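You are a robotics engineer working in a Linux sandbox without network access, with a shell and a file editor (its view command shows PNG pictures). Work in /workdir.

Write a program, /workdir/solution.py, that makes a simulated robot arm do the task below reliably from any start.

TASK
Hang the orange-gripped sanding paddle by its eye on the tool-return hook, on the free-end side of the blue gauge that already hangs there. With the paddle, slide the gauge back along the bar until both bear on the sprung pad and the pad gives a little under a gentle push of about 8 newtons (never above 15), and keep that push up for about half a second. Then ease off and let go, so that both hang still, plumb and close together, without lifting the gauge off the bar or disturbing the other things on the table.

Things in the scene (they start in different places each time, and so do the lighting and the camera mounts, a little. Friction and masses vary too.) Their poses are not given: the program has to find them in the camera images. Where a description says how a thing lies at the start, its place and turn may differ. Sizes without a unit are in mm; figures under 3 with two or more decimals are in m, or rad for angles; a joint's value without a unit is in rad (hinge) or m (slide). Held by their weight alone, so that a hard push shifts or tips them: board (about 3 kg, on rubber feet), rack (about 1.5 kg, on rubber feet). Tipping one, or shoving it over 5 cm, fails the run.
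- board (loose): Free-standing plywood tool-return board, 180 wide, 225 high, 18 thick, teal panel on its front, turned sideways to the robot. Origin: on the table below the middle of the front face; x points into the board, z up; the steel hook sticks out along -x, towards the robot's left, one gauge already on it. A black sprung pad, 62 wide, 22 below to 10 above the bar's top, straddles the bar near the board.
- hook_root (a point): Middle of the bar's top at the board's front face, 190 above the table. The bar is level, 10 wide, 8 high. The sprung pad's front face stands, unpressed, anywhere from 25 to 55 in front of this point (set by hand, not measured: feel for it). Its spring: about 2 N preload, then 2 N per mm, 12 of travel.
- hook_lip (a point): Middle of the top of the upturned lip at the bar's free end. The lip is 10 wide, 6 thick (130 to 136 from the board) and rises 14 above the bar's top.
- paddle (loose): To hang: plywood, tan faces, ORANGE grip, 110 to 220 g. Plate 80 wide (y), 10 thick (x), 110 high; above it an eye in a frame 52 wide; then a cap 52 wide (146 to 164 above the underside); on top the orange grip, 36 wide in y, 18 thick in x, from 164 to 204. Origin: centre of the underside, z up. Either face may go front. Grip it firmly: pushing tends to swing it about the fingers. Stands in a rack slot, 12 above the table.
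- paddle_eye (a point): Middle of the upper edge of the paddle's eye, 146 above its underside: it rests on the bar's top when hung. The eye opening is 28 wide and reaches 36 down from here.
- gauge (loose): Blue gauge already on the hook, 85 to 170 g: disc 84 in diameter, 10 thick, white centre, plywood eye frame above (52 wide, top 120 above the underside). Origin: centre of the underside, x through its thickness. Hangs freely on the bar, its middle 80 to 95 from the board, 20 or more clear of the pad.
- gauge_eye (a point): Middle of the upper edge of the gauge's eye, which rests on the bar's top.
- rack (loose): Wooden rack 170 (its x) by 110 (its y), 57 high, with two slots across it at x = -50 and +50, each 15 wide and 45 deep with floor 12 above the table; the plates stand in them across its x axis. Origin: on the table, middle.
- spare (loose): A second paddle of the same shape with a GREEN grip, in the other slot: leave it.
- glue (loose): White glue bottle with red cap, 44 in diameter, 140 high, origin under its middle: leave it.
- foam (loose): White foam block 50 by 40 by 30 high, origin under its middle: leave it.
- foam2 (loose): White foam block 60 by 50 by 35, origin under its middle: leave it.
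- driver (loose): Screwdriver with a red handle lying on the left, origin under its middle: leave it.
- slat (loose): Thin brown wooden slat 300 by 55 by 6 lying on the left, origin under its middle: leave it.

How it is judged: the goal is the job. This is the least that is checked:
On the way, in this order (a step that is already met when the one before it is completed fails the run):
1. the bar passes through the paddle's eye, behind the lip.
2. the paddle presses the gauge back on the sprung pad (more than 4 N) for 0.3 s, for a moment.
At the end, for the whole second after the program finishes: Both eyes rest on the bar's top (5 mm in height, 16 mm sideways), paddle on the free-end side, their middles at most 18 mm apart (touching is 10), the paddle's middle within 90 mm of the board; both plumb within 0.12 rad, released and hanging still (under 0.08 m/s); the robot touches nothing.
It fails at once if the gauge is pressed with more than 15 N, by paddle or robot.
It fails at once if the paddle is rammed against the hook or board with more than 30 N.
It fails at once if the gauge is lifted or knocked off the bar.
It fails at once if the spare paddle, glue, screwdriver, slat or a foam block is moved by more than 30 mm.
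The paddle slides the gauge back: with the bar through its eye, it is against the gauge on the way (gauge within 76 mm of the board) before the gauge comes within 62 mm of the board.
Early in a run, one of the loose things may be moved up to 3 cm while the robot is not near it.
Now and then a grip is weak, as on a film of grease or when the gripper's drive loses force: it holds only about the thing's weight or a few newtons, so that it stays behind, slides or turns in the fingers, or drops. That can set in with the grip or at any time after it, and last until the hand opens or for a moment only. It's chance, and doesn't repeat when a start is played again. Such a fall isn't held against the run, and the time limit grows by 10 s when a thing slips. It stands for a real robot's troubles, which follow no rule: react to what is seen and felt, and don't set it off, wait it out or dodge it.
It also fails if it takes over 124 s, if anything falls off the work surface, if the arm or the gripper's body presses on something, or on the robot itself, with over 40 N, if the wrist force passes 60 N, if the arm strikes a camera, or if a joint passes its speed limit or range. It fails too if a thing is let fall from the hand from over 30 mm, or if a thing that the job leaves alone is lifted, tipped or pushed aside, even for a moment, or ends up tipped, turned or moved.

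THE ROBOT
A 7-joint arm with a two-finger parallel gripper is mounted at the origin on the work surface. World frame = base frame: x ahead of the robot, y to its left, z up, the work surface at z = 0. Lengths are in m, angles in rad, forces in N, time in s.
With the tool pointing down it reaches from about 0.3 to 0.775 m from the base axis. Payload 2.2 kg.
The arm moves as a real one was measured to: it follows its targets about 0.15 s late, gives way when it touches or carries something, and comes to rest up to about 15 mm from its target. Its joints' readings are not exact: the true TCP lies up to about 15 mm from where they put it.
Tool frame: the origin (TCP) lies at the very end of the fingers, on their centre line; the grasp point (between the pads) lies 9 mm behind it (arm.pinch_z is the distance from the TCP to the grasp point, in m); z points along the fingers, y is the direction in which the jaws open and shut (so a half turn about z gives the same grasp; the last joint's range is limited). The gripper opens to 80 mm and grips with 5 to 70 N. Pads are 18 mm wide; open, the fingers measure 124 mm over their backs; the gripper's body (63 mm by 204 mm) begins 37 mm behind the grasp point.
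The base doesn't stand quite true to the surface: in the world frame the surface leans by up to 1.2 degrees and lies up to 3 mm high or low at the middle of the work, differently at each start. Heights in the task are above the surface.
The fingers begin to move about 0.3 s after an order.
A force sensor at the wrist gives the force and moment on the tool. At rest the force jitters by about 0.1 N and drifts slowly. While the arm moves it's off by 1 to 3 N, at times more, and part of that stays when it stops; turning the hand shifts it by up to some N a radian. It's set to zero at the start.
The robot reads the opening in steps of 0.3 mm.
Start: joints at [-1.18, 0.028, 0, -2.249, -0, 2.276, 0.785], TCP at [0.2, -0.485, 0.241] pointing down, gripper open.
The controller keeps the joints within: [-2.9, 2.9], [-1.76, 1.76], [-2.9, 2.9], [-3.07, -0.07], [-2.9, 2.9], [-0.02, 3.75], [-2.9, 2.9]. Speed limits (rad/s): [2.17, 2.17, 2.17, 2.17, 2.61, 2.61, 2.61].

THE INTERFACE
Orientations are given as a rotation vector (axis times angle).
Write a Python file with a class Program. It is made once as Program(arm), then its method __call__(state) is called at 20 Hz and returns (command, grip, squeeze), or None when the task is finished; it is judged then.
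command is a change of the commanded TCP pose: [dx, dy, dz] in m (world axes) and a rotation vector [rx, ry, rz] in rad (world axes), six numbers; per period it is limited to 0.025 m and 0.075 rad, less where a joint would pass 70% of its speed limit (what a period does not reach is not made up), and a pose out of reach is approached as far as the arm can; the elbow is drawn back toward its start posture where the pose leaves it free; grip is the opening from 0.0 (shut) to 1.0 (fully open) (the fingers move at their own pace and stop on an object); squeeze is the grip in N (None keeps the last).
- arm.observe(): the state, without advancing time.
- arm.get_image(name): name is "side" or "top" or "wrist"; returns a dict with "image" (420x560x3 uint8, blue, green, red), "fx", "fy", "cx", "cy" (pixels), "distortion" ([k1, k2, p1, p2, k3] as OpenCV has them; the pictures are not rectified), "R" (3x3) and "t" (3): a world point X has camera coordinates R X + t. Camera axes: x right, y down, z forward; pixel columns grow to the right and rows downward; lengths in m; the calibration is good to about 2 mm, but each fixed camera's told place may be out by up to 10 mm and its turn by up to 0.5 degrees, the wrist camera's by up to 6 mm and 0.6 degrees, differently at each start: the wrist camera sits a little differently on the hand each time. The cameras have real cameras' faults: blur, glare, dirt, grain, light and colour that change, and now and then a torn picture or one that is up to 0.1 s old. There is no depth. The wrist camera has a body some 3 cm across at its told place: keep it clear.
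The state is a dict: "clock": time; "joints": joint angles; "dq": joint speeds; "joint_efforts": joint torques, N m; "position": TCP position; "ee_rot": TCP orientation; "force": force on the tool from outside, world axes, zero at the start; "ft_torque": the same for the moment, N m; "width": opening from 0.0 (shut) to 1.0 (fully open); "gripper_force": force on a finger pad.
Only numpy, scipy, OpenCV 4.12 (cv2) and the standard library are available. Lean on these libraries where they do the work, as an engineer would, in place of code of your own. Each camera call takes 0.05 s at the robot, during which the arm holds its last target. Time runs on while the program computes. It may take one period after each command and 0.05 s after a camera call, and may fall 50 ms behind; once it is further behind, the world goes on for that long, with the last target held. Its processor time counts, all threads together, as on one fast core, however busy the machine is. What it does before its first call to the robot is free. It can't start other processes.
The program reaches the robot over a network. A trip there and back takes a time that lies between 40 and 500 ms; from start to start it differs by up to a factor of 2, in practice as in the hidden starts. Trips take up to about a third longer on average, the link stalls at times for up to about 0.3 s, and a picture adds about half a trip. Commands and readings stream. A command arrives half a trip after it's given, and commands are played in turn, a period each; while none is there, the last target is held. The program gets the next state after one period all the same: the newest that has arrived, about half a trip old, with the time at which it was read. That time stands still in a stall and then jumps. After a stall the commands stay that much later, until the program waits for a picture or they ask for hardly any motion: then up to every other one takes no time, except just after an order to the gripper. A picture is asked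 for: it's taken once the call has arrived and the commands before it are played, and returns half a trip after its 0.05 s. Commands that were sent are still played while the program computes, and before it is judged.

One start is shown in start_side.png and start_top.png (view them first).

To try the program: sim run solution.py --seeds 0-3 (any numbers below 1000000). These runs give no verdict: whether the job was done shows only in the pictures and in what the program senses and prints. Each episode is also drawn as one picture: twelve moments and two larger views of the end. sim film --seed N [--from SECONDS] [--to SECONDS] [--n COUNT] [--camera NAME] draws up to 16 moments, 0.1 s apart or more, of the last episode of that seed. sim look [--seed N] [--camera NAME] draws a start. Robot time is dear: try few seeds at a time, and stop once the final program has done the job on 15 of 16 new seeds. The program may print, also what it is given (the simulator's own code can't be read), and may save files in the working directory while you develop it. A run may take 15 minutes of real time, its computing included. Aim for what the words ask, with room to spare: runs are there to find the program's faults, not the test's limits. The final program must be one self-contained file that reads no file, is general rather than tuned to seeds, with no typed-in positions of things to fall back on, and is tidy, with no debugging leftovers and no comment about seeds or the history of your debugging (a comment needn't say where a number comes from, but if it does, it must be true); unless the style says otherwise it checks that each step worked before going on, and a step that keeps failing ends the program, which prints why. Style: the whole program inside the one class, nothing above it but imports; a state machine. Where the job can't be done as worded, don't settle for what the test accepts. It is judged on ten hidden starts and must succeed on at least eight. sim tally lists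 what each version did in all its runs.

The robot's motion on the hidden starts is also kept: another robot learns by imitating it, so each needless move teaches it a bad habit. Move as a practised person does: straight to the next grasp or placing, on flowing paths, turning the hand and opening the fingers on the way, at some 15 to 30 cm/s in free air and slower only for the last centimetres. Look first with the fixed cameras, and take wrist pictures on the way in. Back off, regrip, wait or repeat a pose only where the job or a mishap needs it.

View /workdir/start_side.png

View /workdir/start_top.png

```bash
cd /workdir; ls -la; sim --help; sim run --help; sim look --help; sim film --help; nproc; python3 -V; python3 -c "import numpy, scipy, cv2; print(numpy.__version__, scipy.__version__, cv2.__version__)"; pip list 2>/dev/null
```

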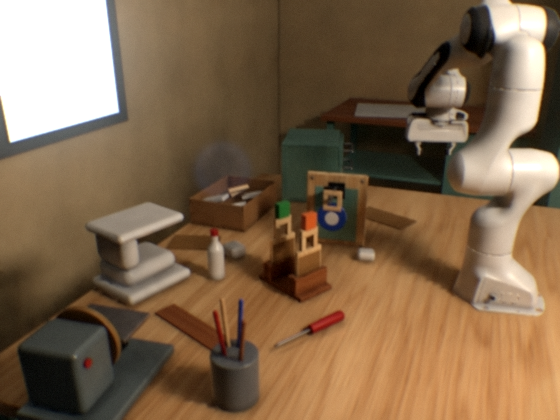

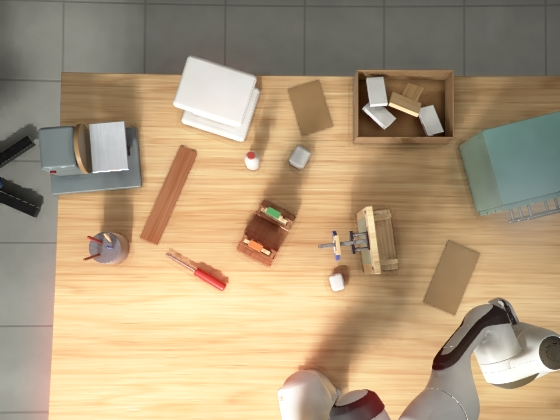

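```text
total 556
drwxr-xr-x  3 agent agent   4096 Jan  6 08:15 .
drwxr-xr-x 23 root  root    4096 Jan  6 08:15 ..
drwxr-xr-x  2 agent agent   4096 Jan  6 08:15 pics
-rw-r--r--  1 agent agent 305062 Jan  1  1970 start_side.png
-rw-r--r--  1 agent agent 248670 Jan  1  1970 start_top.png
usage: sim [-h] {run,look,film,tally} ...

positional arguments:
  {run,look,film,tally}

options:
  -h, --help            show this help message and exit
usage: sim run [-h] [--seeds SEEDS] [--film] program

positional arguments:
  program

options:
  -h, --help     show this help message and exit
  --seeds SEEDS
  --film
usage: sim look [-h] [--seed SEED] [--camera CAMERA]

options:
  -h, --help       show this help message and exit
  --seed SEED
  --camera CAMERA
usage: sim film [-h] [--seed SEED] [--from START] [--to STOP] [--n N]
                [--camera CAMERA]

options:
  -h, --help       show this help message and exit
  --seed SEED
  --from START
  --to STOP
  --n N
  --camera CAMERA
4
Python 3.13.15
2.3.5 1.16.1 4.12.0
```

```bash
cd /workdir; mkdir -p dev data; cat > dev/grab.py <<'E'
import numpy as np, pickle, time, os
class Program:
    def __init__(s, arm):
        s.arm=arm
        print([a for a in dir(arm) if not a.startswith('_')], arm.pinch_z)
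    def __call__(s, st):
        d={'st':st}
        for n in ('top','side','wrist'):
            d[n]=s.arm.get_image(n); print(n, s.arm.observe()['clock'])
        k=len([f for f in os.listdir('/workdir/data') if f.startswith('g')])
        pickle.dump(d,open('/workdir/data/g%d_%d.pkl'%(k,os.getpid()),'wb'))
        np.set_printoptions(precision=4,suppress=True)
        print(st)
        for n in ('top','side','wrist'):
            c=d[n]; print(n,{k:v for k,v in c.items() if k!='image'}, -np.array(c['R']).T@c['t'])
        return None
E
time sim run dev/grab.py --seeds 0-1; ls data pics; sim look --seed 2 --camera wrist; sim tally
```

```text
seed 0: ran (2.44 s)
  peaks (forces smoothed over 0.04 s; joint_speed as a share of its limit): {'wrist_N': 0.05, 'joint_speed': 0.0}
  printed:
    ['PlanningError', 'get_image', 'observe', 'pinch_z'] 0.0088
    top 0.2667
    side 0.6583
    wrist 1.025
    {'clock': 0.0, 'joints': array([-1.1801,  0.0312,  0.0001, -2.2481, -0.    ,  2.2764,  0.7854]), 'dq': array([-0.0009, -0.0001, -0.0006, -0.    ,  0.0006,  0.0018,  0.    ]), 'joint_efforts': array([ -0.1704, -29.9641,  -0.0485,  21.3813,   0.4716,   2.4252,
            -0.029 ]), 'position': array([ 0.2   , -0.4854,  0.2396]), 'ee_rot': array([-2.6091,  1.7469,  0.0039]), 'force': array([0., 0., 0.]), 'ft_torque': array([-0.0037, -0.0024, -0.0056]), 'gripper_force': 0.0, 'width': 1.0017391304347827}
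    top {'fx': 618.8874999999999, 'fy': 618.8874999999999, 'cx': 287.8125, 'cy': 217.2875, 'distortion': array([0.0956, 0.    , 0.    , 0.    , 0.    ]), 'R': array([[-0.0102, -0.9999, -0.0106],
           [-0.9963,  0.0111, -0.0849],
           [ 0.085 ,  0.0097, -0.9963]]), 't': array([0.0705, 0.5309, 1.7917])} [0.3773 0.0473 1.831 ]
    side {'fx': 529.4333333333334, 'fy': 529.4333333333334, 'cx': 294.20000000000005, 'cy': 221.98333333333332, 'distortion': array([-0.0024,  0.    ,  0.    ,  0.    ,  0.    ]), 'R': array([[-0.9245, -0.3809,  0.0158],
           [-0.1599,  0.3497, -0.9231],
           [ 0.3461, -0.8559, -0.3843]]), 't': array([0.5053, 0.1803, 1.3259])} [0.0371 1.2642 0.6679]
    wrist {'fx': 235.89999999999998, 'fy': 252.31499999999997, 'cx': 279.22, 'cy': 208.38, 'distortion': array([0., 0., 0., 0., 0.]), 'R': array([[-0.9252, -0.3794,  0.0016],
           [-0.3515,  0.8588,  0.3728],
           [-0.1428,  0.3443, -0.9279]]), 't': array([0.022 , 0.4384, 0.5332])} [ 0.2507 -0.5517  0.3313]
seed 1: ran (2.57 s)
  peaks (forces smoothed over 0.04 s; joint_speed as a share of its limit): {'wrist_N': 0.08, 'joint_speed': 0.0}
  printed:
    ['PlanningError', 'get_image', 'observe', 'pinch_z'] 0.0088
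    top 0.3083
    side 0.7333
    wrist 1.15
    {'clock': 0.0, 'joints': array([-1.1801,  0.0312,  0.0001, -2.2481,  0.    ,  2.2764,  0.7854]), 'dq': array([-0.0007,  0.0004,  0.0009,  0.0011,  0.0005,  0.0006,  0.0001]), 'joint_efforts': array([  0.4314, -30.0163,   0.55  ,  21.3928,   0.5131,   2.4366,
            -0.0304]), 'position': array([ 0.1999, -0.4854,  0.2396]), 'ee_rot': array([-2.6091,  1.747 ,  0.0039]), 'force': array([0., 0., 0.]), 'ft_torque': array([ 0.0055, -0.0127,  0.0038]), 'gripper_force': 0.0, 'width': 1.0017391304347827}
    top {'fx': 618.8874999999999, 'fy': 618.8874999999999, 'cx': 287.8125, 'cy': 217.2875, 'distortion': array([0.0956, 0.    , 0.    , 0.    , 0.    ]), 'R': array([[-0.0201, -0.9998, -0.0052],
           [-0.997 ,  0.0204, -0.0753],
           [ 0.0754,  0.0036, -0.9971]]), 't': array([0.0991, 0.5212, 1.814 ])} [0.3849 0.0818 1.8486]
    side {'fx': 529.4333333333334, 'fy': 529.4333333333334, 'cx': 294.20000000000005, 'cy': 221.98333333333332, 'distortion': array([-0.0024,  0.    ,  0.    ,  0.    ,  0.    ]), 'R': array([[-0.9323, -0.3617, -0.003 ],
           [-0.136 ,  0.3582, -0.9237],
           [ 0.3351, -0.8607, -0.3832]]), 't': array([0.5116, 0.1673, 1.349 ])} [0.0476 1.2862 0.673 ]
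    wrist {'fx': 235.89999999999998, 'fy': 252.31499999999997, 'cx': 279.22, 'cy': 208.38, 'distortion': array([0., 0., 0., 0., 0.]), 'R': array([[-0.9252, -0.3794,  0.0016],
           [-0.3515,  0.8588,  0.3728],
           [-0.1428,  0.3443, -0.9279]]), 't': array([0.022 , 0.4384, 0.5332])} [ 0.2506 -0.5517  0.3313]
2 run
data:
g0_870.pkl
g1_869.pkl

pics:
picture: /workdir/pics/look_1.png
version 1, dev/grab.py: 2 runs, on seeds 0-1; peak wrist force 0 N, highest fall 0 mm, largest shift of a thing to be left alone 0 mm
The program as it stands hasn't run.

real	0m11.472s
user	0m0.048s
sys	0m0.025s
```

```bash
cd /workdir; for s in 2 3 4 5 6 7; do sim look --seed $s --camera top; sim look --seed $s --camera side; done; python3 -c "
import cv2,glob
for f in sorted(glob.glob('pics/*')): print(f,cv2.imread(f).shape)"
```

View /workdir/pics/look_1.png

```text
picture: /workdir/pics/look_2.png
picture: /workdir/pics/look_3.png
picture: /workdir/pics/look_4.png
picture: /workdir/pics/look_5.png
picture: /workdir/pics/look_6.png
picture: /workdir/pics/look_7.png
picture: /workdir/pics/look_8.png
picture: /workdir/pics/look_9.png
picture: /workdir/pics/look_10.png
picture: /workdir/pics/look_11.png
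picture: /workdir/pics/look_12.png
picture: /workdir/pics/look_13.png
pics/look_1.png (420, 560, 3)
pics/look_10.png (420, 560, 3)
pics/look_11.png (420, 560, 3)
pics/look_12.png (420, 560, 3)
pics/look_13.png (420, 560, 3)
pics/look_2.png (420, 560, 3)
pics/look_3.png (420, 560, 3)
pics/look_4.png (420, 560, 3)
pics/look_5.png (420, 560, 3)
pics/look_6.png (420, 560, 3)
pics/look_7.png (420, 560, 3)
pics/look_8.png (420, 560, 3)
pics/look_9.png (420, 560, 3)
```

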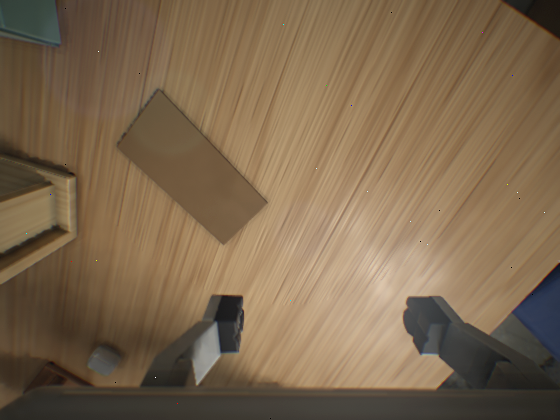

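```bash
cd /workdir; python3 -c "
import cv2,numpy as np
T=[cv2.resize(cv2.imread(f'pics/look_{i}.png')[160:320,200:430],None,fx=3,fy=3,interpolation=cv2.INTER_CUBIC) for i in range(2,14,2)]
S=[cv2.resize(cv2.imread(f'pics/look_{i}.png')[150:330,210:410],None,fx=3,fy=3,interpolation=cv2.INTER_CUBIC) for i in range(3,14,2)]
cv2.imwrite('data/T.png',np.vstack([np.hstack(T[i:i+2]) for i in (0,2,4)]))
cv2.imwrite('data/S.png',np.vstack([np.hstack(S[:3]),np.hstack(S[3:])]))"
```

View /workdir/data/T.png

View /workdir/data/S.png

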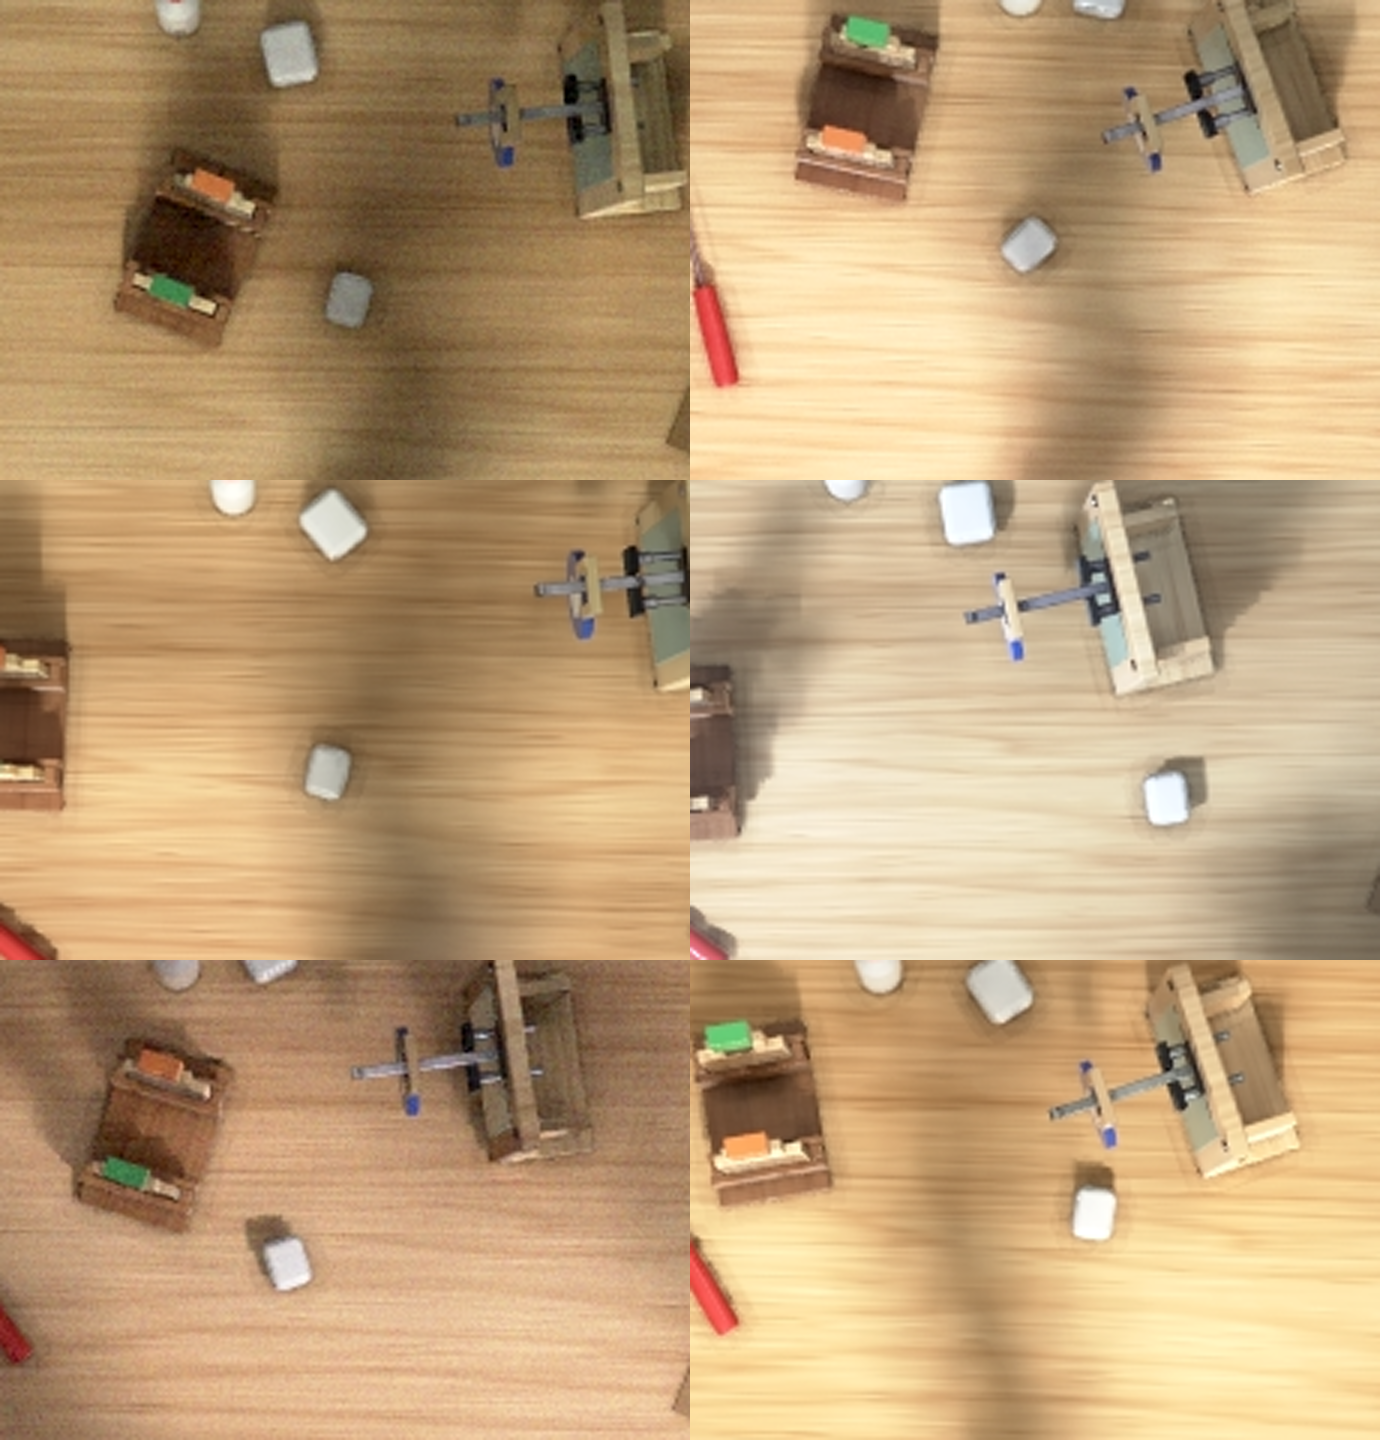

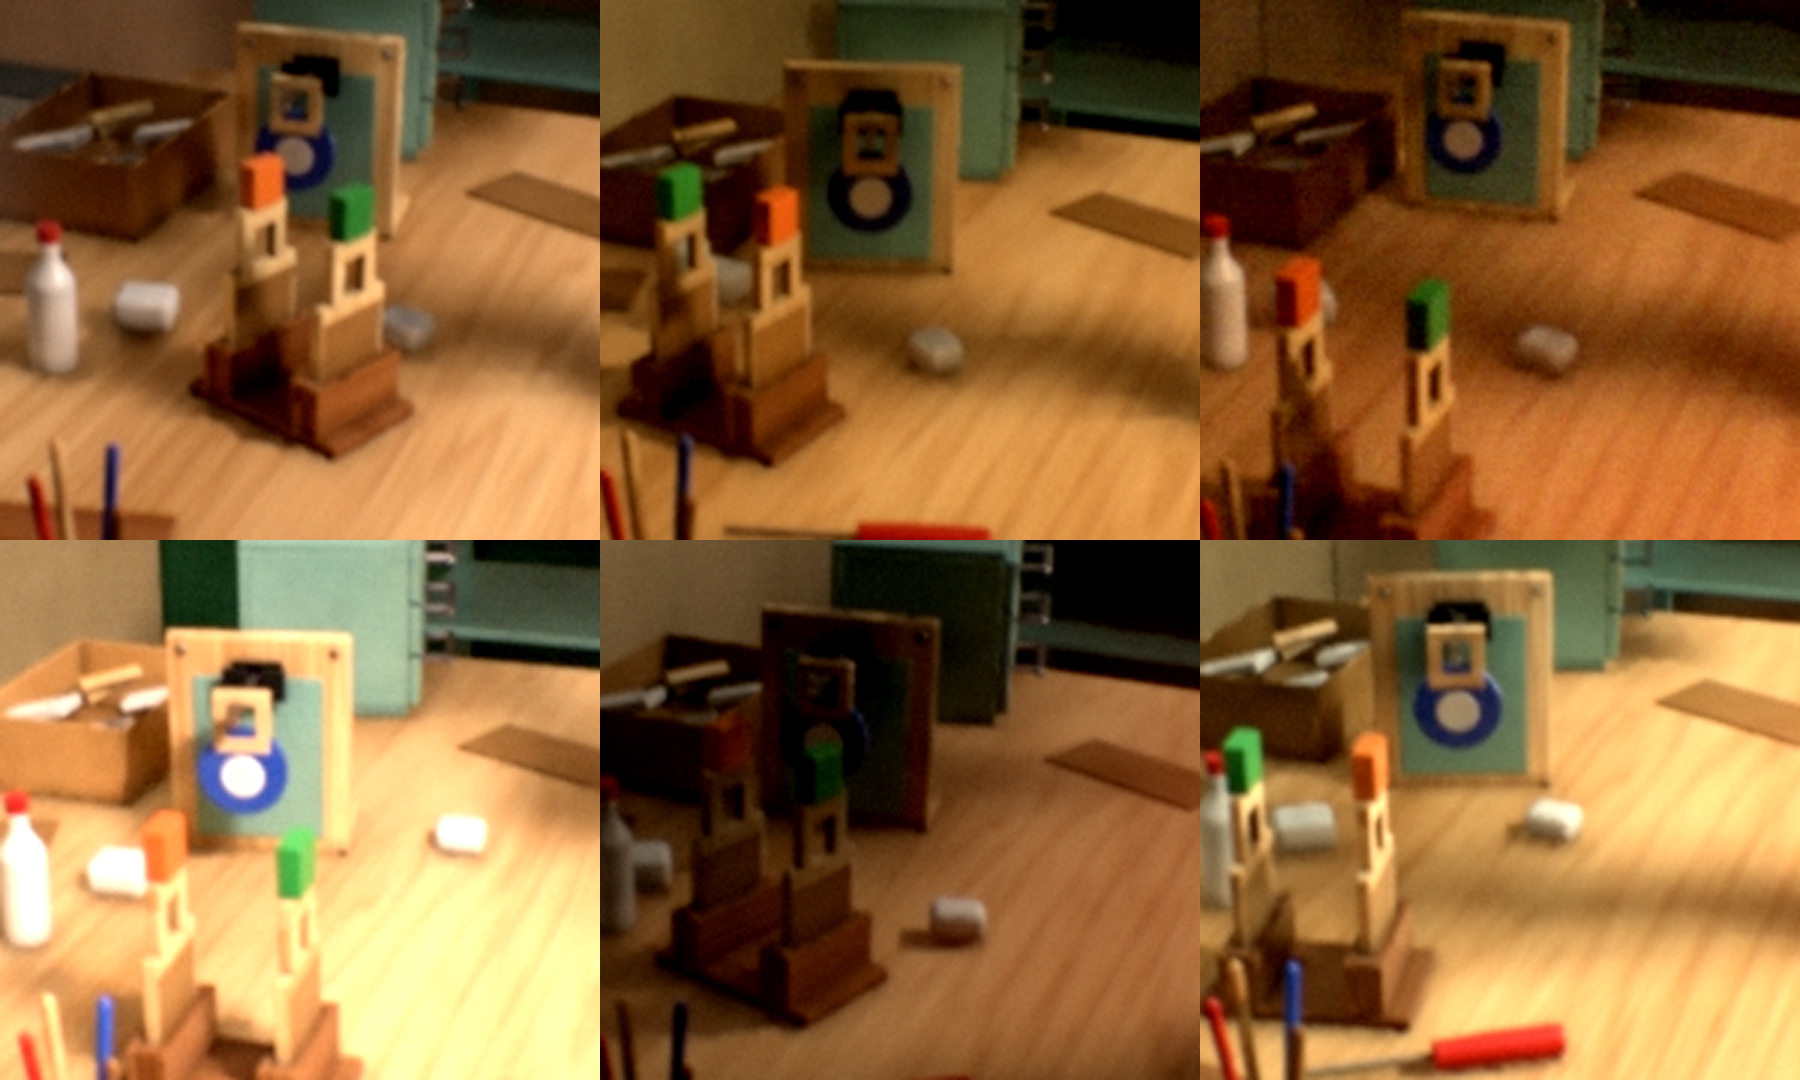

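```bash
cd /workdir; mkdir -p data/top; for i in 2 4 6 8 10 12; do cp pics/look_$i.png data/top/s$((i/2+1)).png; done; for s in $(seq 8 31); do f=$(sim look --seed $s --camera top | awk '{print $2}'); cp $f data/top/s$s.png; done; sim tally
cat > dev/coarse.py <<'E'
import numpy as np, cv2
class C:
    @staticmethod
    def project(cam, pts):
        c = pts @ np.asarray(cam['R']).T + cam['t']
        xy = c[..., :2] / np.maximum(c[..., 2:], 1e-3)
        r2 = (xy ** 2).sum(-1, keepdims=True)
        k = cam['distortion']
        xy = xy * (1 + r2 * (k[0] + r2 * (k[1] + r2 * k[4])))
        return xy * [cam['fx'], cam['fy']] + [cam['cx'], cam['cy']]
    def plan_view(s, cam, z, x0=0.25, x1=0.78, y0=-0.45, y1=0.45, res=0.002):
        X, Y = np.meshgrid(np.arange(x0, x1, res), np.arange(y0, y1, res), indexing='ij')
        uv = s.project(cam, np.stack([X, Y, np.full_like(X, z)], -1)).astype(np.float32)
        return cv2.remap(cam['image'], uv, None, cv2.INTER_LINEAR).astype(np.float32)
    @staticmethod
    def boxes_score(feat, cx, yaws, boxes, res=0.002):
        # cx: (n,2) cell coordinates
        pts=[];w=[]
        for (xa,xb,ya,yb,wt) in boxes:
            g=np.stack(np.meshgrid(np.arange(xa,xb+.1,4),np.arange(ya,yb+.1,4)),-1).reshape(-1,2)
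            pts.append(g); w.append(np.full(len(g),wt/len(g)))
        pts=np.vstack(pts)/1000/res; w=np.concatenate(w)
        out=[]
        for a in yaws:
            q=pts@np.array([[np.cos(a),np.sin(a)],[-np.sin(a),np.cos(a)]])
            m=(cx[:,None]+q[None])[...,::-1].astype(np.float32)
            out.append(cv2.remap(feat,m,None,cv2.INTER_LINEAR,borderMode=cv2.BORDER_REPLICATE)@w)
        return np.array(out)
    def survey(s, cam):
        o=np.array([0.25,-0.45]); res=.002
        v=s.plan_view(cam,0.216); v*=v.reshape(-1,3).mean()/1/ v.reshape(-1,3).mean()
        b,g,r=cv2.split(cv2.GaussianBlur(v,(0,0),2.0))
        green=(g-np.maximum(r,b))/(g+40)
        i=np.array(np.unravel_index(green.argmax(),green.shape))
        w=np.clip(green[i[0]-15:i[0]+16,i[1]-15:i[1]+16]-green.max()/2,0,None)
        m=cv2.moments(w); gc=i-15+np.array([m['m01'],m['m10']])/m['m00']
        orange=np.minimum(r-g,3*(g-b))
        I,J=np.indices(green.shape); d=np.hypot(I-gc[0],J-gc[1])*res
        orange[np.abs(d-.1)>.022]=0
        i=np.array(np.unravel_index(orange.argmax(),green.shape))
        w=np.clip(orange[i[0]-12:i[0]+13,i[1]-12:i[1]+13]-orange.max()*.7,0,None)
        m=cv2.moments(w); oc=i-12+np.array([m['m01'],m['m10']])/m['m00']
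        v=s.plan_view(cam,0.19)
        b,g,r=cv2.split(cv2.GaussianBlur(v,(0,0),.8))
        blue=cv2.GaussianBlur(np.clip((b-np.maximum(r,g))/(b+40),0,None),(0,0),8)
        i=np.array(np.unravel_index(blue.argmax(),green.shape))
        cool=(b+10)/(r+10); cool=np.minimum(cool,1.0)
        dark=-np.log(r+10)
        feat=cool+0.3*dark
        cx=i+np.stack(np.meshgrid(np.arange(-24,25,1.5),np.arange(-24,25,1.5)),-1).reshape(-1,2)
        yaws=np.radians(np.arange(-140,-39,3))
        boxes=[(-46,-26,-2,2,1),(-46,-26,11,15,-.5),(-46,-26,-15,-11,-.5),(-60,-54,-2,2,-.6),(16,70,-2,2,1.5),(12,24,11,15,-.4),(12,24,-15,-11,-.4),(64,76,-26,26,.7),(92,100,-80,80,-1)]
        sc=s.boxes_score(feat,cx,yaws,boxes)
        a,k=np.unravel_index(sc.argmax(),sc.shape); yaw=yaws[a]
        root=o+cx[k]*res+.088*np.array([np.cos(yaw),np.sin(yaw)])
        return o+oc*res,o+gc*res,root,yaw,(green.max(),orange.max(),blue.max(),sc.max())
if __name__=='__main__':
    import pickle,glob,time
    cam=pickle.load(open(sorted(glob.glob('data/g*'))[0],'rb'))['top']; c=C(); T=[]
    for n in range(2,32):
        cam['image']=im=cv2.imread(f'data/top/s{n}.png'); t=time.time()
        oc,gc,root,yaw,q=c.survey(cam); print(n,oc.round(3),gc.round(3),root.round(3),np.degrees(yaw).round(),np.round(q,2),round(time.time()-t,3))
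        im=cv2.resize(im,None,fx=2,fy=2)
        P=lambda p,z:tuple((c.project(cam,np.r_[p,z])*2+.5).round().astype(int))
        cv2.circle(im,P(oc,.216),3,(255,0,0),-1);cv2.circle(im,P(gc,.216),3,(0,0,255),-1)
        u=np.array([np.cos(yaw),np.sin(yaw)]);w=np.array([-u[1],u[0]])
        cv2.line(im,P(root,.19),P(root-.136*u,.19),(0,0,255),1);cv2.line(im,P(root+.09*w,.225),P(root-.09*w,.225),(0,0,255),1)
        T.append(im[300:620,380:860])
    for k in (0,1): cv2.imwrite(f'data/T{k}.png',np.vstack([np.hstack(T[15*k+i:15*k+i+3]) for i in range(0,15,3)]))
E
python3 dev/coarse.py
```

View /workdir/data/T0.png

View /workdir/data/T1.png

```text
version 1, dev/grab.py: 2 runs, on seeds 0-1; peak wrist force 0 N, highest fall 0 mm, largest shift of a thing to be left alone 0 mm
The program as it stands hasn't run.
2 [0.498 0.134] [0.408 0.172] [ 0.565 -0.225] -86.0 [3.300e-01 7.886e+01 2.000e-02 1.410e+00] 0.291
3 [0.54  0.186] [0.636 0.163] [ 0.586 -0.181] -71.0 [ 0.33 89.62  0.    1.29] 0.287
4 [0.511 0.338] [0.414 0.345] [ 0.571 -0.294] -86.0 [3.400e-01 9.626e+01 2.000e-02 1.480e+00] 0.283
5 [0.481 0.361] [0.382 0.357] [ 0.274 -0.475] -47.0 [2.500e-01 8.327e+01 5.000e-02 7.600e-01] 0.293
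6 [0.571 0.18 ] [0.477 0.212] [ 0.579 -0.13 ] -83.0 [3.100e-01 7.457e+01 2.000e-02 1.230e+00] 0.284
7 [0.502 0.272] [0.599 0.287] [ 0.564 -0.132] -74.0 [3.50e-01 8.19e+01 2.00e-02 1.43e+00] 0.297
8 [0.545 0.149] [0.453 0.186] [ 0.53  -0.125] -65.0 [3.000e-01 4.037e+01 1.000e-02 1.420e+00] 0.287
9 [0.514 0.127] [0.483 0.206] [ 0.558 -0.322] -98.0 [2.200e-01 5.694e+01 3.000e-02 9.900e-01] 0.288
10 [0.585 0.303] [0.485 0.312] [ 0.604 -0.163] -83.0 [2.900e-01 8.968e+01 2.000e-02 1.410e+00] 0.278
11 [0.665 0.168] [0.624 0.076] [ 0.525 -0.271] -86.0 [2.700e-01 5.559e+01 1.000e-02 8.000e-01] 0.286
12 [0.476 0.397] [0.495 0.287] [ 0.501 -0.127] -83.0 [3.100e-01 7.182e+01 2.000e-02 1.040e+00] 0.285
13 [0.557 0.138] [0.465 0.174] [ 0.575 -0.296] -65.0 [3.100e-01 8.567e+01 2.000e-02 1.280e+00] 0.284
14 [0.631 0.32 ] [0.534 0.302] [ 0.596 -0.23 ] -62.0 [3.300e-01 8.912e+01 3.000e-02 1.380e+00] 0.285
15 [0.665 0.227] [0.567 0.224] [ 0.611 -0.099] -86.0 [3.200e-01 8.717e+01 2.000e-02 1.170e+00] 0.285
16 [0.435 0.103] [0.534 0.074] [ 0.505 -0.177] -77.0 [3.200e-01 8.268e+01 2.000e-02 1.310e+00] 0.284
17 [0.5   0.215] [0.403 0.238] [ 0.551 -0.241] -77.0 [3.100e-01 9.476e+01 2.000e-02 1.300e+00] 0.286
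18 [0.593 0.116] [0.519 0.164] [ 0.586 -0.186] -86.0 [2.30e-01 5.49e+01 2.00e-02 8.40e-01] 0.287
19 [0.38  0.193] [0.48  0.179] [ 0.448 -0.088] -86.0 [3.000e-01 9.638e+01 1.000e-02 1.230e+00] 0.286
20 [0.517 0.131] [0.425 0.172] [ 0.273 -0.51 ] -83.0 [2.800e-01 5.749e+01 5.000e-02 9.400e-01] 0.291
21 [0.59  0.107] [0.491 0.099] [ 0.597 -0.216] -83.0 [3.100e-01 9.472e+01 1.000e-02 1.180e+00] 0.285
22 [0.464 0.175] [0.563 0.162] [ 0.536 -0.158] -68.0 [3.20e-01 7.24e+01 2.00e-02 1.36e+00] 0.284
23 [0.537 0.107] [0.452 0.156] [ 0.536 -0.212] -86.0 [3.400e-01 9.823e+01 1.000e-02 1.340e+00] 0.281
24 [0.532 0.2  ] [0.433 0.198] [ 0.459 -0.157] -74.0 [ 0.37 75.33  0.    1.17] 0.283
25 [0.382 0.283] [0.482 0.266] [ 0.47  -0.195] -74.0 [2.900e-01 9.756e+01 1.000e-02 1.320e+00] 0.286
26 [0.591 0.168] [0.495 0.156] [ 0.719 -0.371] -89.0 [2.500e-01 7.884e+01 5.000e-02 5.900e-01] 0.287
27 [0.517 0.107] [0.418 0.106] [ 0.592 -0.117] -80.0 [3.300e-01 9.645e+01 2.000e-02 1.260e+00] 0.286
28 [0.607 0.325] [0.515 0.3  ] [ 0.59  -0.191] -86.0 [3.00e-01 6.27e+01 2.00e-02 1.17e+00] 0.28
29 [0.295 0.335] [0.353 0.27 ] [ 0.544 -0.326] -62.0 [3.4000e-01 1.0639e+02 1.0000e-02 1.2900e+00] 0.286
30 [0.486 0.345] [0.399 0.296] [ 0.449 -0.197] -68.0 [2.800e-01 9.057e+01 2.000e-02 1.240e+00] 0.285
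31 [0.42  0.343] [0.517 0.362] [ 0.545 -0.189] -74.0 [3.000e-01 9.332e+01 2.000e-02 1.260e+00] 0.284
```

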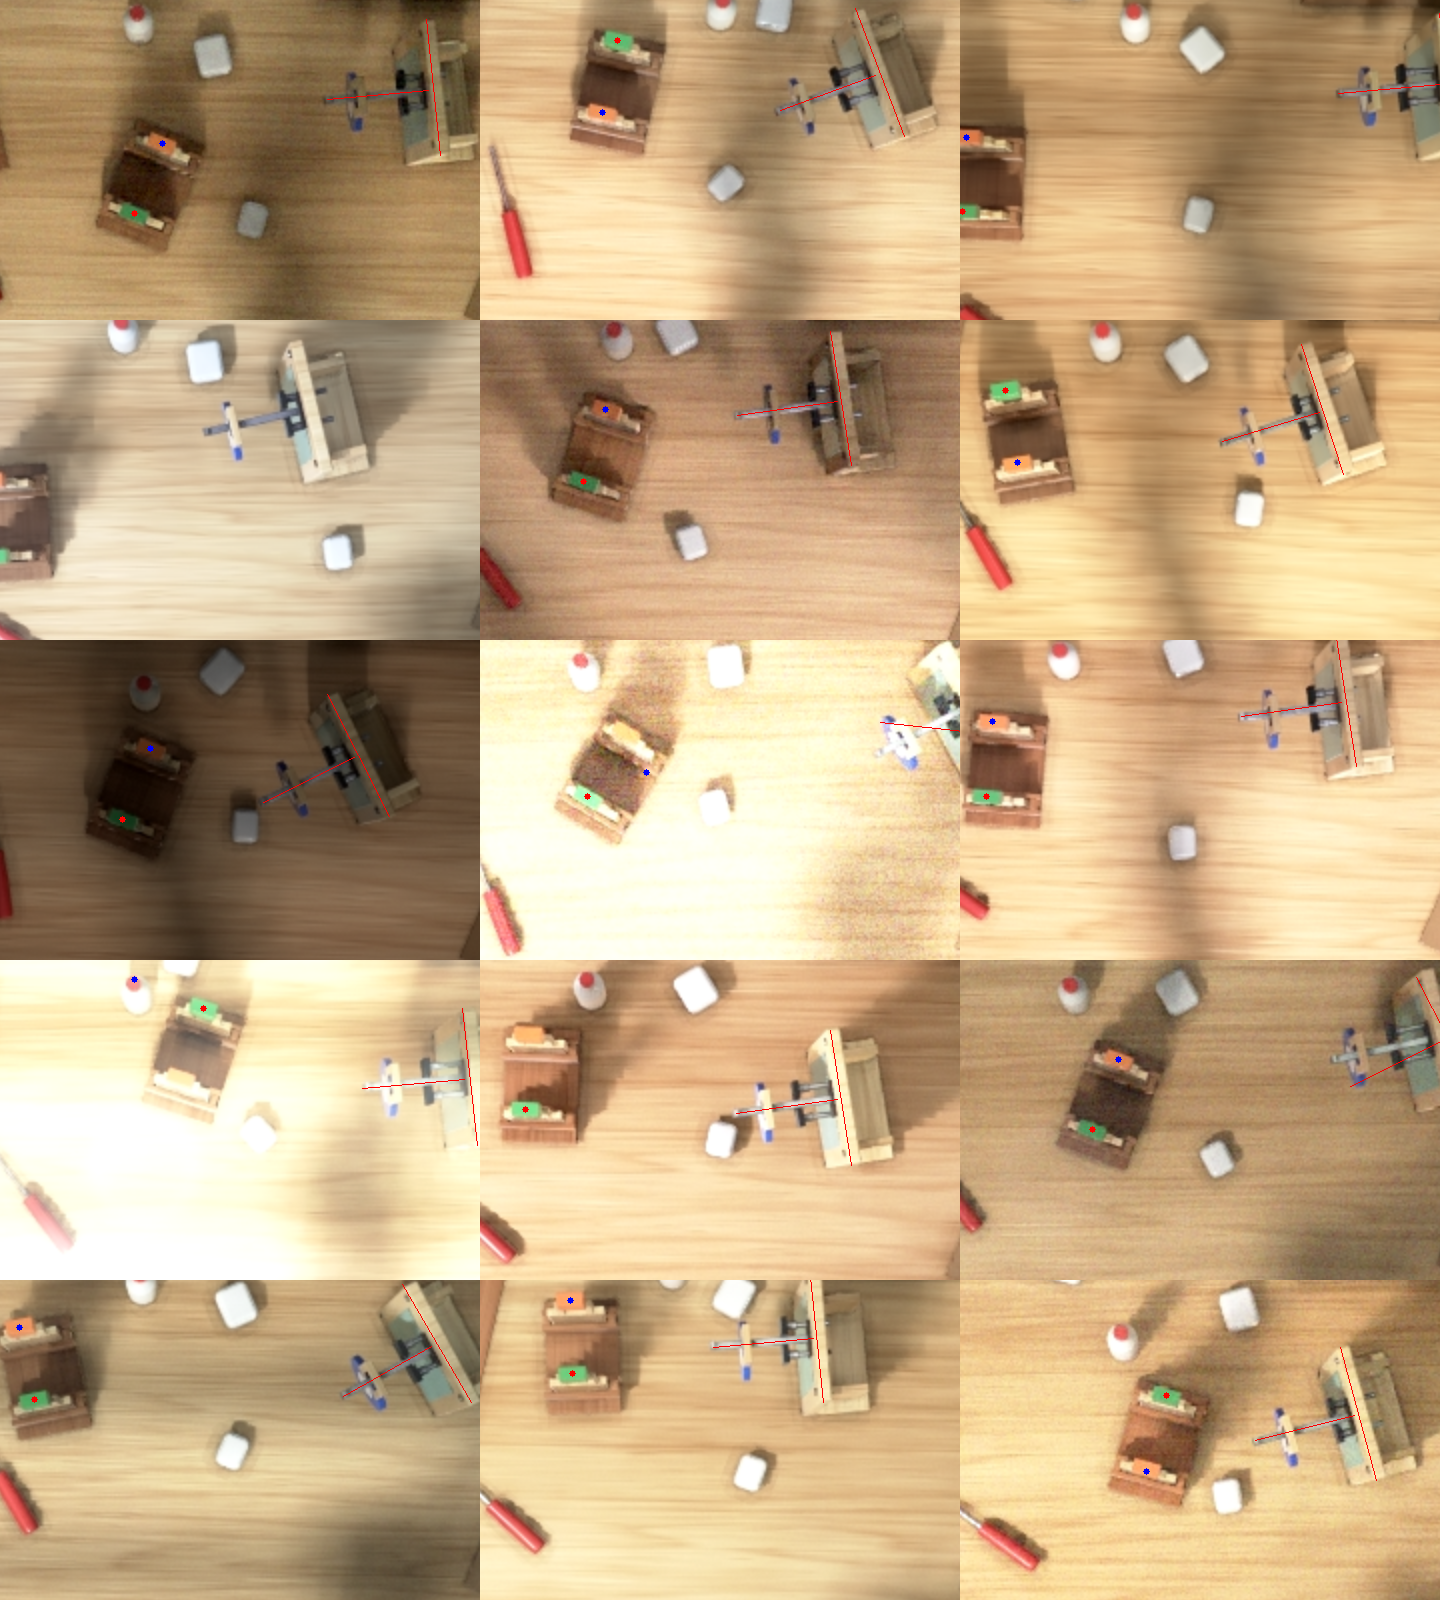

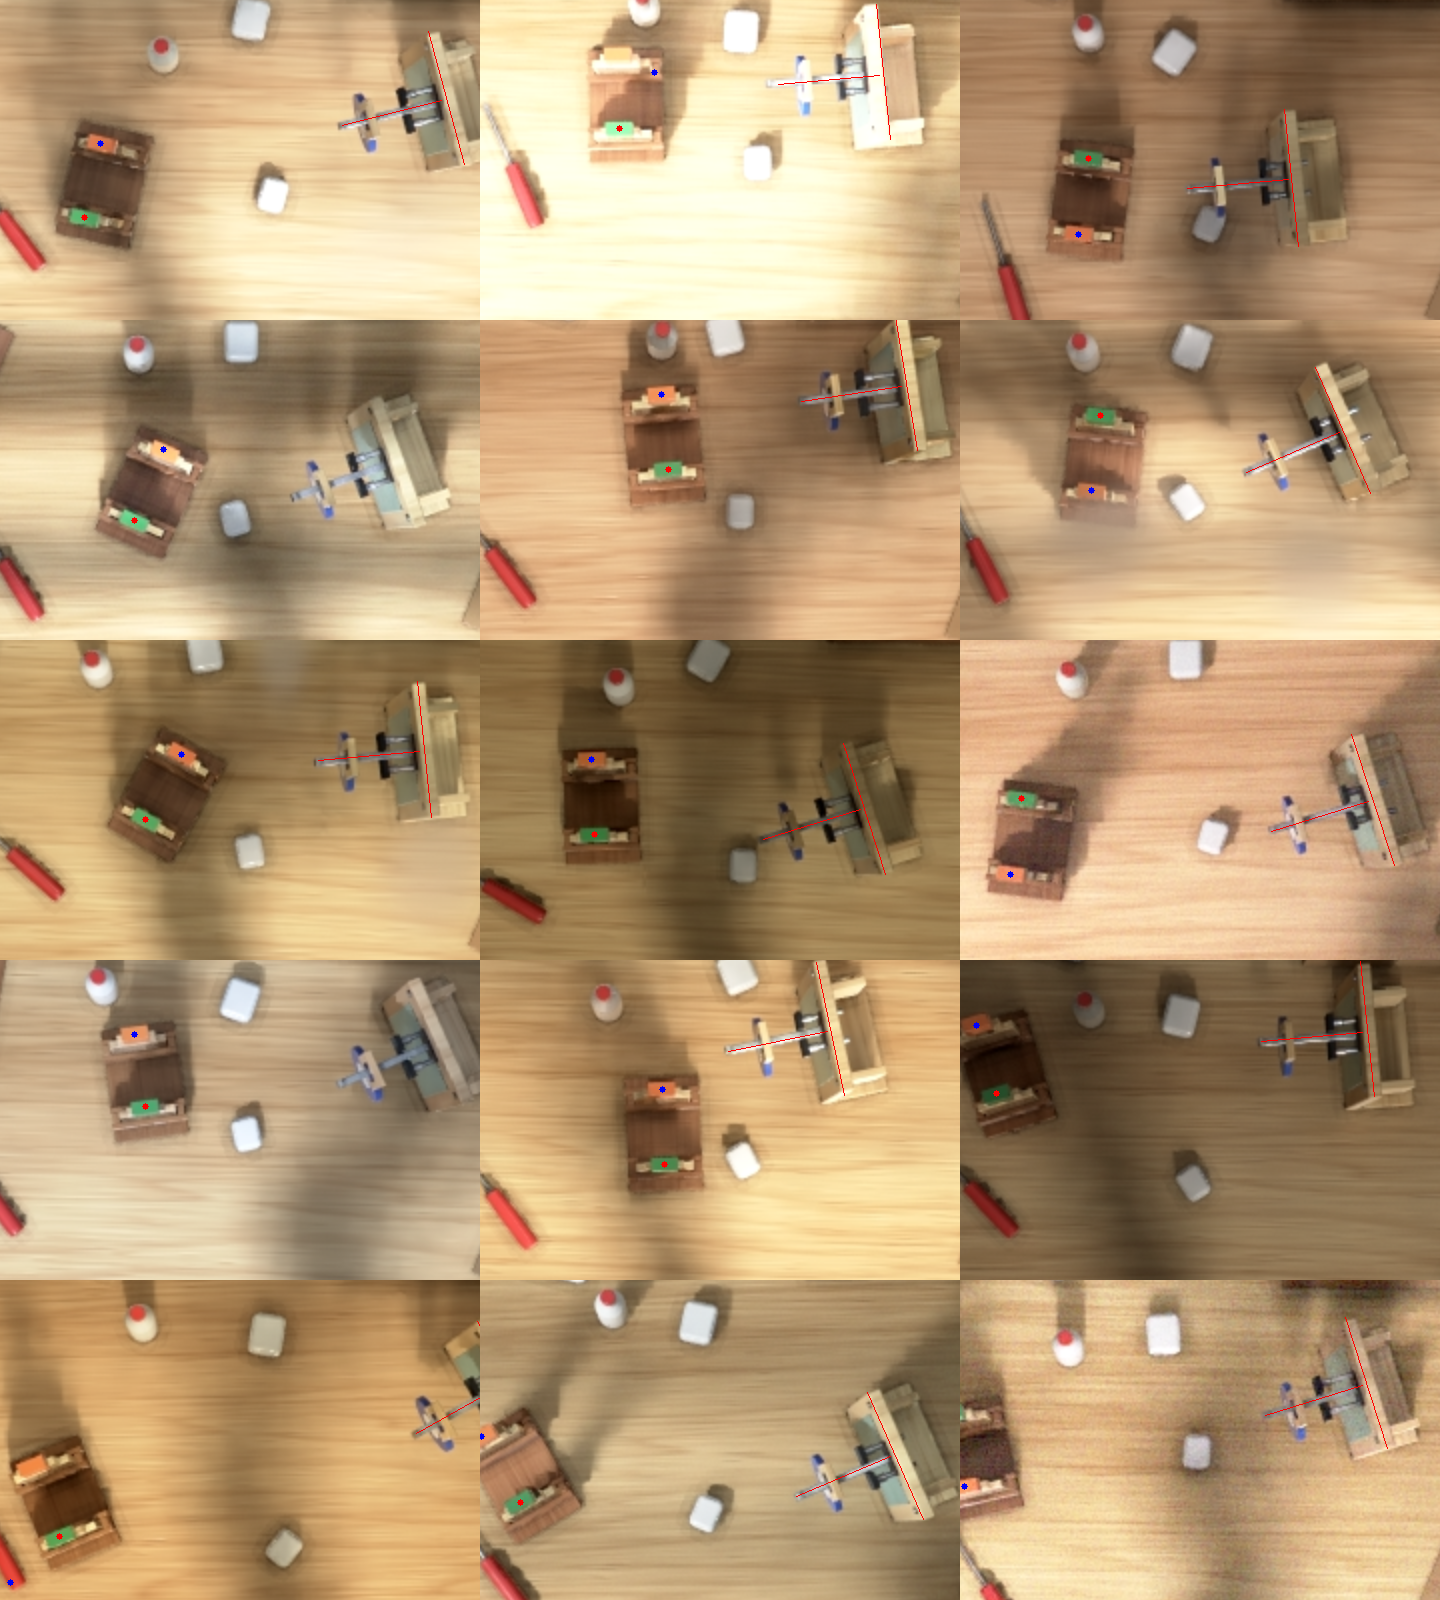

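```bash
cd /workdir; python3 - <<'E'
src=open('dev/coarse.py').read().split("if __name__")[0].replace('class C:','class Program:').replace('import numpy as np, cv2','import numpy as np, cv2, pickle, os\nfrom scipy.spatial.transform import Rotation as Rot').replace('y0=-0.45','y0=-0.45')
src+='''
    def __init__(s,arm):
        s.arm=arm; s.g=s.run(); s.log=[]; s.pics=[]; s.grip=1.0
    def __call__(s,st):
        s.st=st
        try: c=next(s.g)
        except StopIteration:
            pickle.dump((s.log,s.pics),open('/workdir/data/e%d.pkl'%os.getpid(),'wb')); print(os.getpid()); return None
        s.log.append((st,s.p.copy(),s.R.as_rotvec()))
        return c,s.grip,40
    def down(s,yaw): return Rot.from_euler('z',yaw)*Rot.from_euler('x',np.pi)
    def move(s,p,yaw,T,via=None):
        p0=s.p.copy();R0=s.R; d=(s.down(yaw)*R0.inv()).as_rotvec(); n=int(T*20); p=np.array(p)
        v=(p0+p)/2 if via is None else np.array(via)
        for i in range(1,n+1):
            u=i/n;u=u**3*(10-15*u+6*u*u)
            q=(1-u)**2*p0+2*u*(1-u)*v+u*u*p; R=Rot.from_rotvec(d*u)*R0
            c=np.r_[q-s.p,(R*s.R.inv()).as_rotvec()]; s.p=q;s.R=R
            yield c
    def wait(s,T):
        for i in range(int(T*20)): yield np.zeros(6)
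    def pic(s,n='wrist'):
        a=s.st; c=s.arm.get_image(n); c['before']=a;c['after']=s.arm.observe();c['name']=n;c['k']=len(s.log); s.pics.append(c); return c
    def run(s):
        s.p=s.st['position'].copy(); s.R=Rot.from_rotvec(s.st['ee_rot'])
        o,g,root,yaw,q=s.survey(s.pic('top')); s.pic('side'); s.pic()
        d=o-g; d*=np.sign(d[0]); ry=np.arctan2(d[1],d[0]); print(o,g,root,yaw,ry)
        yield from s.move([*o,.30],ry,3.5,[.45,-.35,.42])
        s.pic(); yield from s.wait(.6); s.pic(); s.grip=.75
        yield from s.move([*o,.25],ry,.8); yield from s.wait(.8); s.pic()
        yield from s.move([*o,.30],ry,.8); s.grip=.45
        u=np.array([np.cos(yaw),np.sin(yaw)])
        yield from s.move([*(root-.2*u),.27],yaw,2.5); yield from s.wait(.5); s.pic();s.pic('top');s.pic('side')
        yield from s.move([*(root-.165*u),.245],yaw,1); yield from s.wait(.5); s.pic()
        yield from s.move([*(root-.125*u),.245],yaw,3); yield from s.wait(.5); s.pic()
        yield from s.move([*(root-.05*u),.31],yaw,1.5); yield from s.wait(.5); s.pic()
'''
open('dev/explore.py','w').write(src)
E
sim run dev/explore.py --seeds 3; sim run dev/explore.py --seeds 7; ls data pics
```

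```text
seed 3: ran (23.69 s, 0.31 s of it while the program computed)
  peaks (forces smoothed over 0.04 s; joint_speed as a share of its limit): {'wrist_N': 0.91, 'joint_speed': 0.25}
  printed:
    [0.51808143 0.18206747] [0.61505672 0.16397715] [ 0.57996538 -0.18059218] -1.1868238913561442 -0.1844258723152792
    3353
seed 3 drawn, picture: /workdir/pics/film_3_3.png
1 run
seed 7: ran (22.72 s, 0.24 s of it while the program computed)
  peaks (forces smoothed over 0.04 s; joint_speed as a share of its limit): {'wrist_N': 0.89, 'joint_speed': 0.3}
  printed:
    [0.49336369 0.26510216] [0.58911426 0.28576578] [ 0.57665    -0.13420563] -1.239183768915974 0.21254712344011845
    4645
seed 7 drawn, picture: /workdir/pics/film_4_7.png
1 run
data:
S.png
T.png
T0.png
T1.png
e3353.pkl
e4645.pkl
g0_870.pkl
g1_869.pkl
top

pics:
film_3_3.png
film_4_7.png
look_1.png
look_10.png
look_11.png
look_12.png
look_13.png
look_14.png
look_15.png
look_16.png
look_17.png
look_18.png
look_19.png
look_2.png
look_20.png
look_21.png
look_22.png
look_23.png
look_24.png
look_25.png
look_26.png
look_27.png
look_28.png
look_29.png
look_3.png
look_30.png
look_31.png
look_32.png
look_33.png
look_34.png
look_35.png
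look_36.png
look_37.png
look_4.png
look_5.png
look_6.png
look_7.png
look_8.png
look_9.png
```

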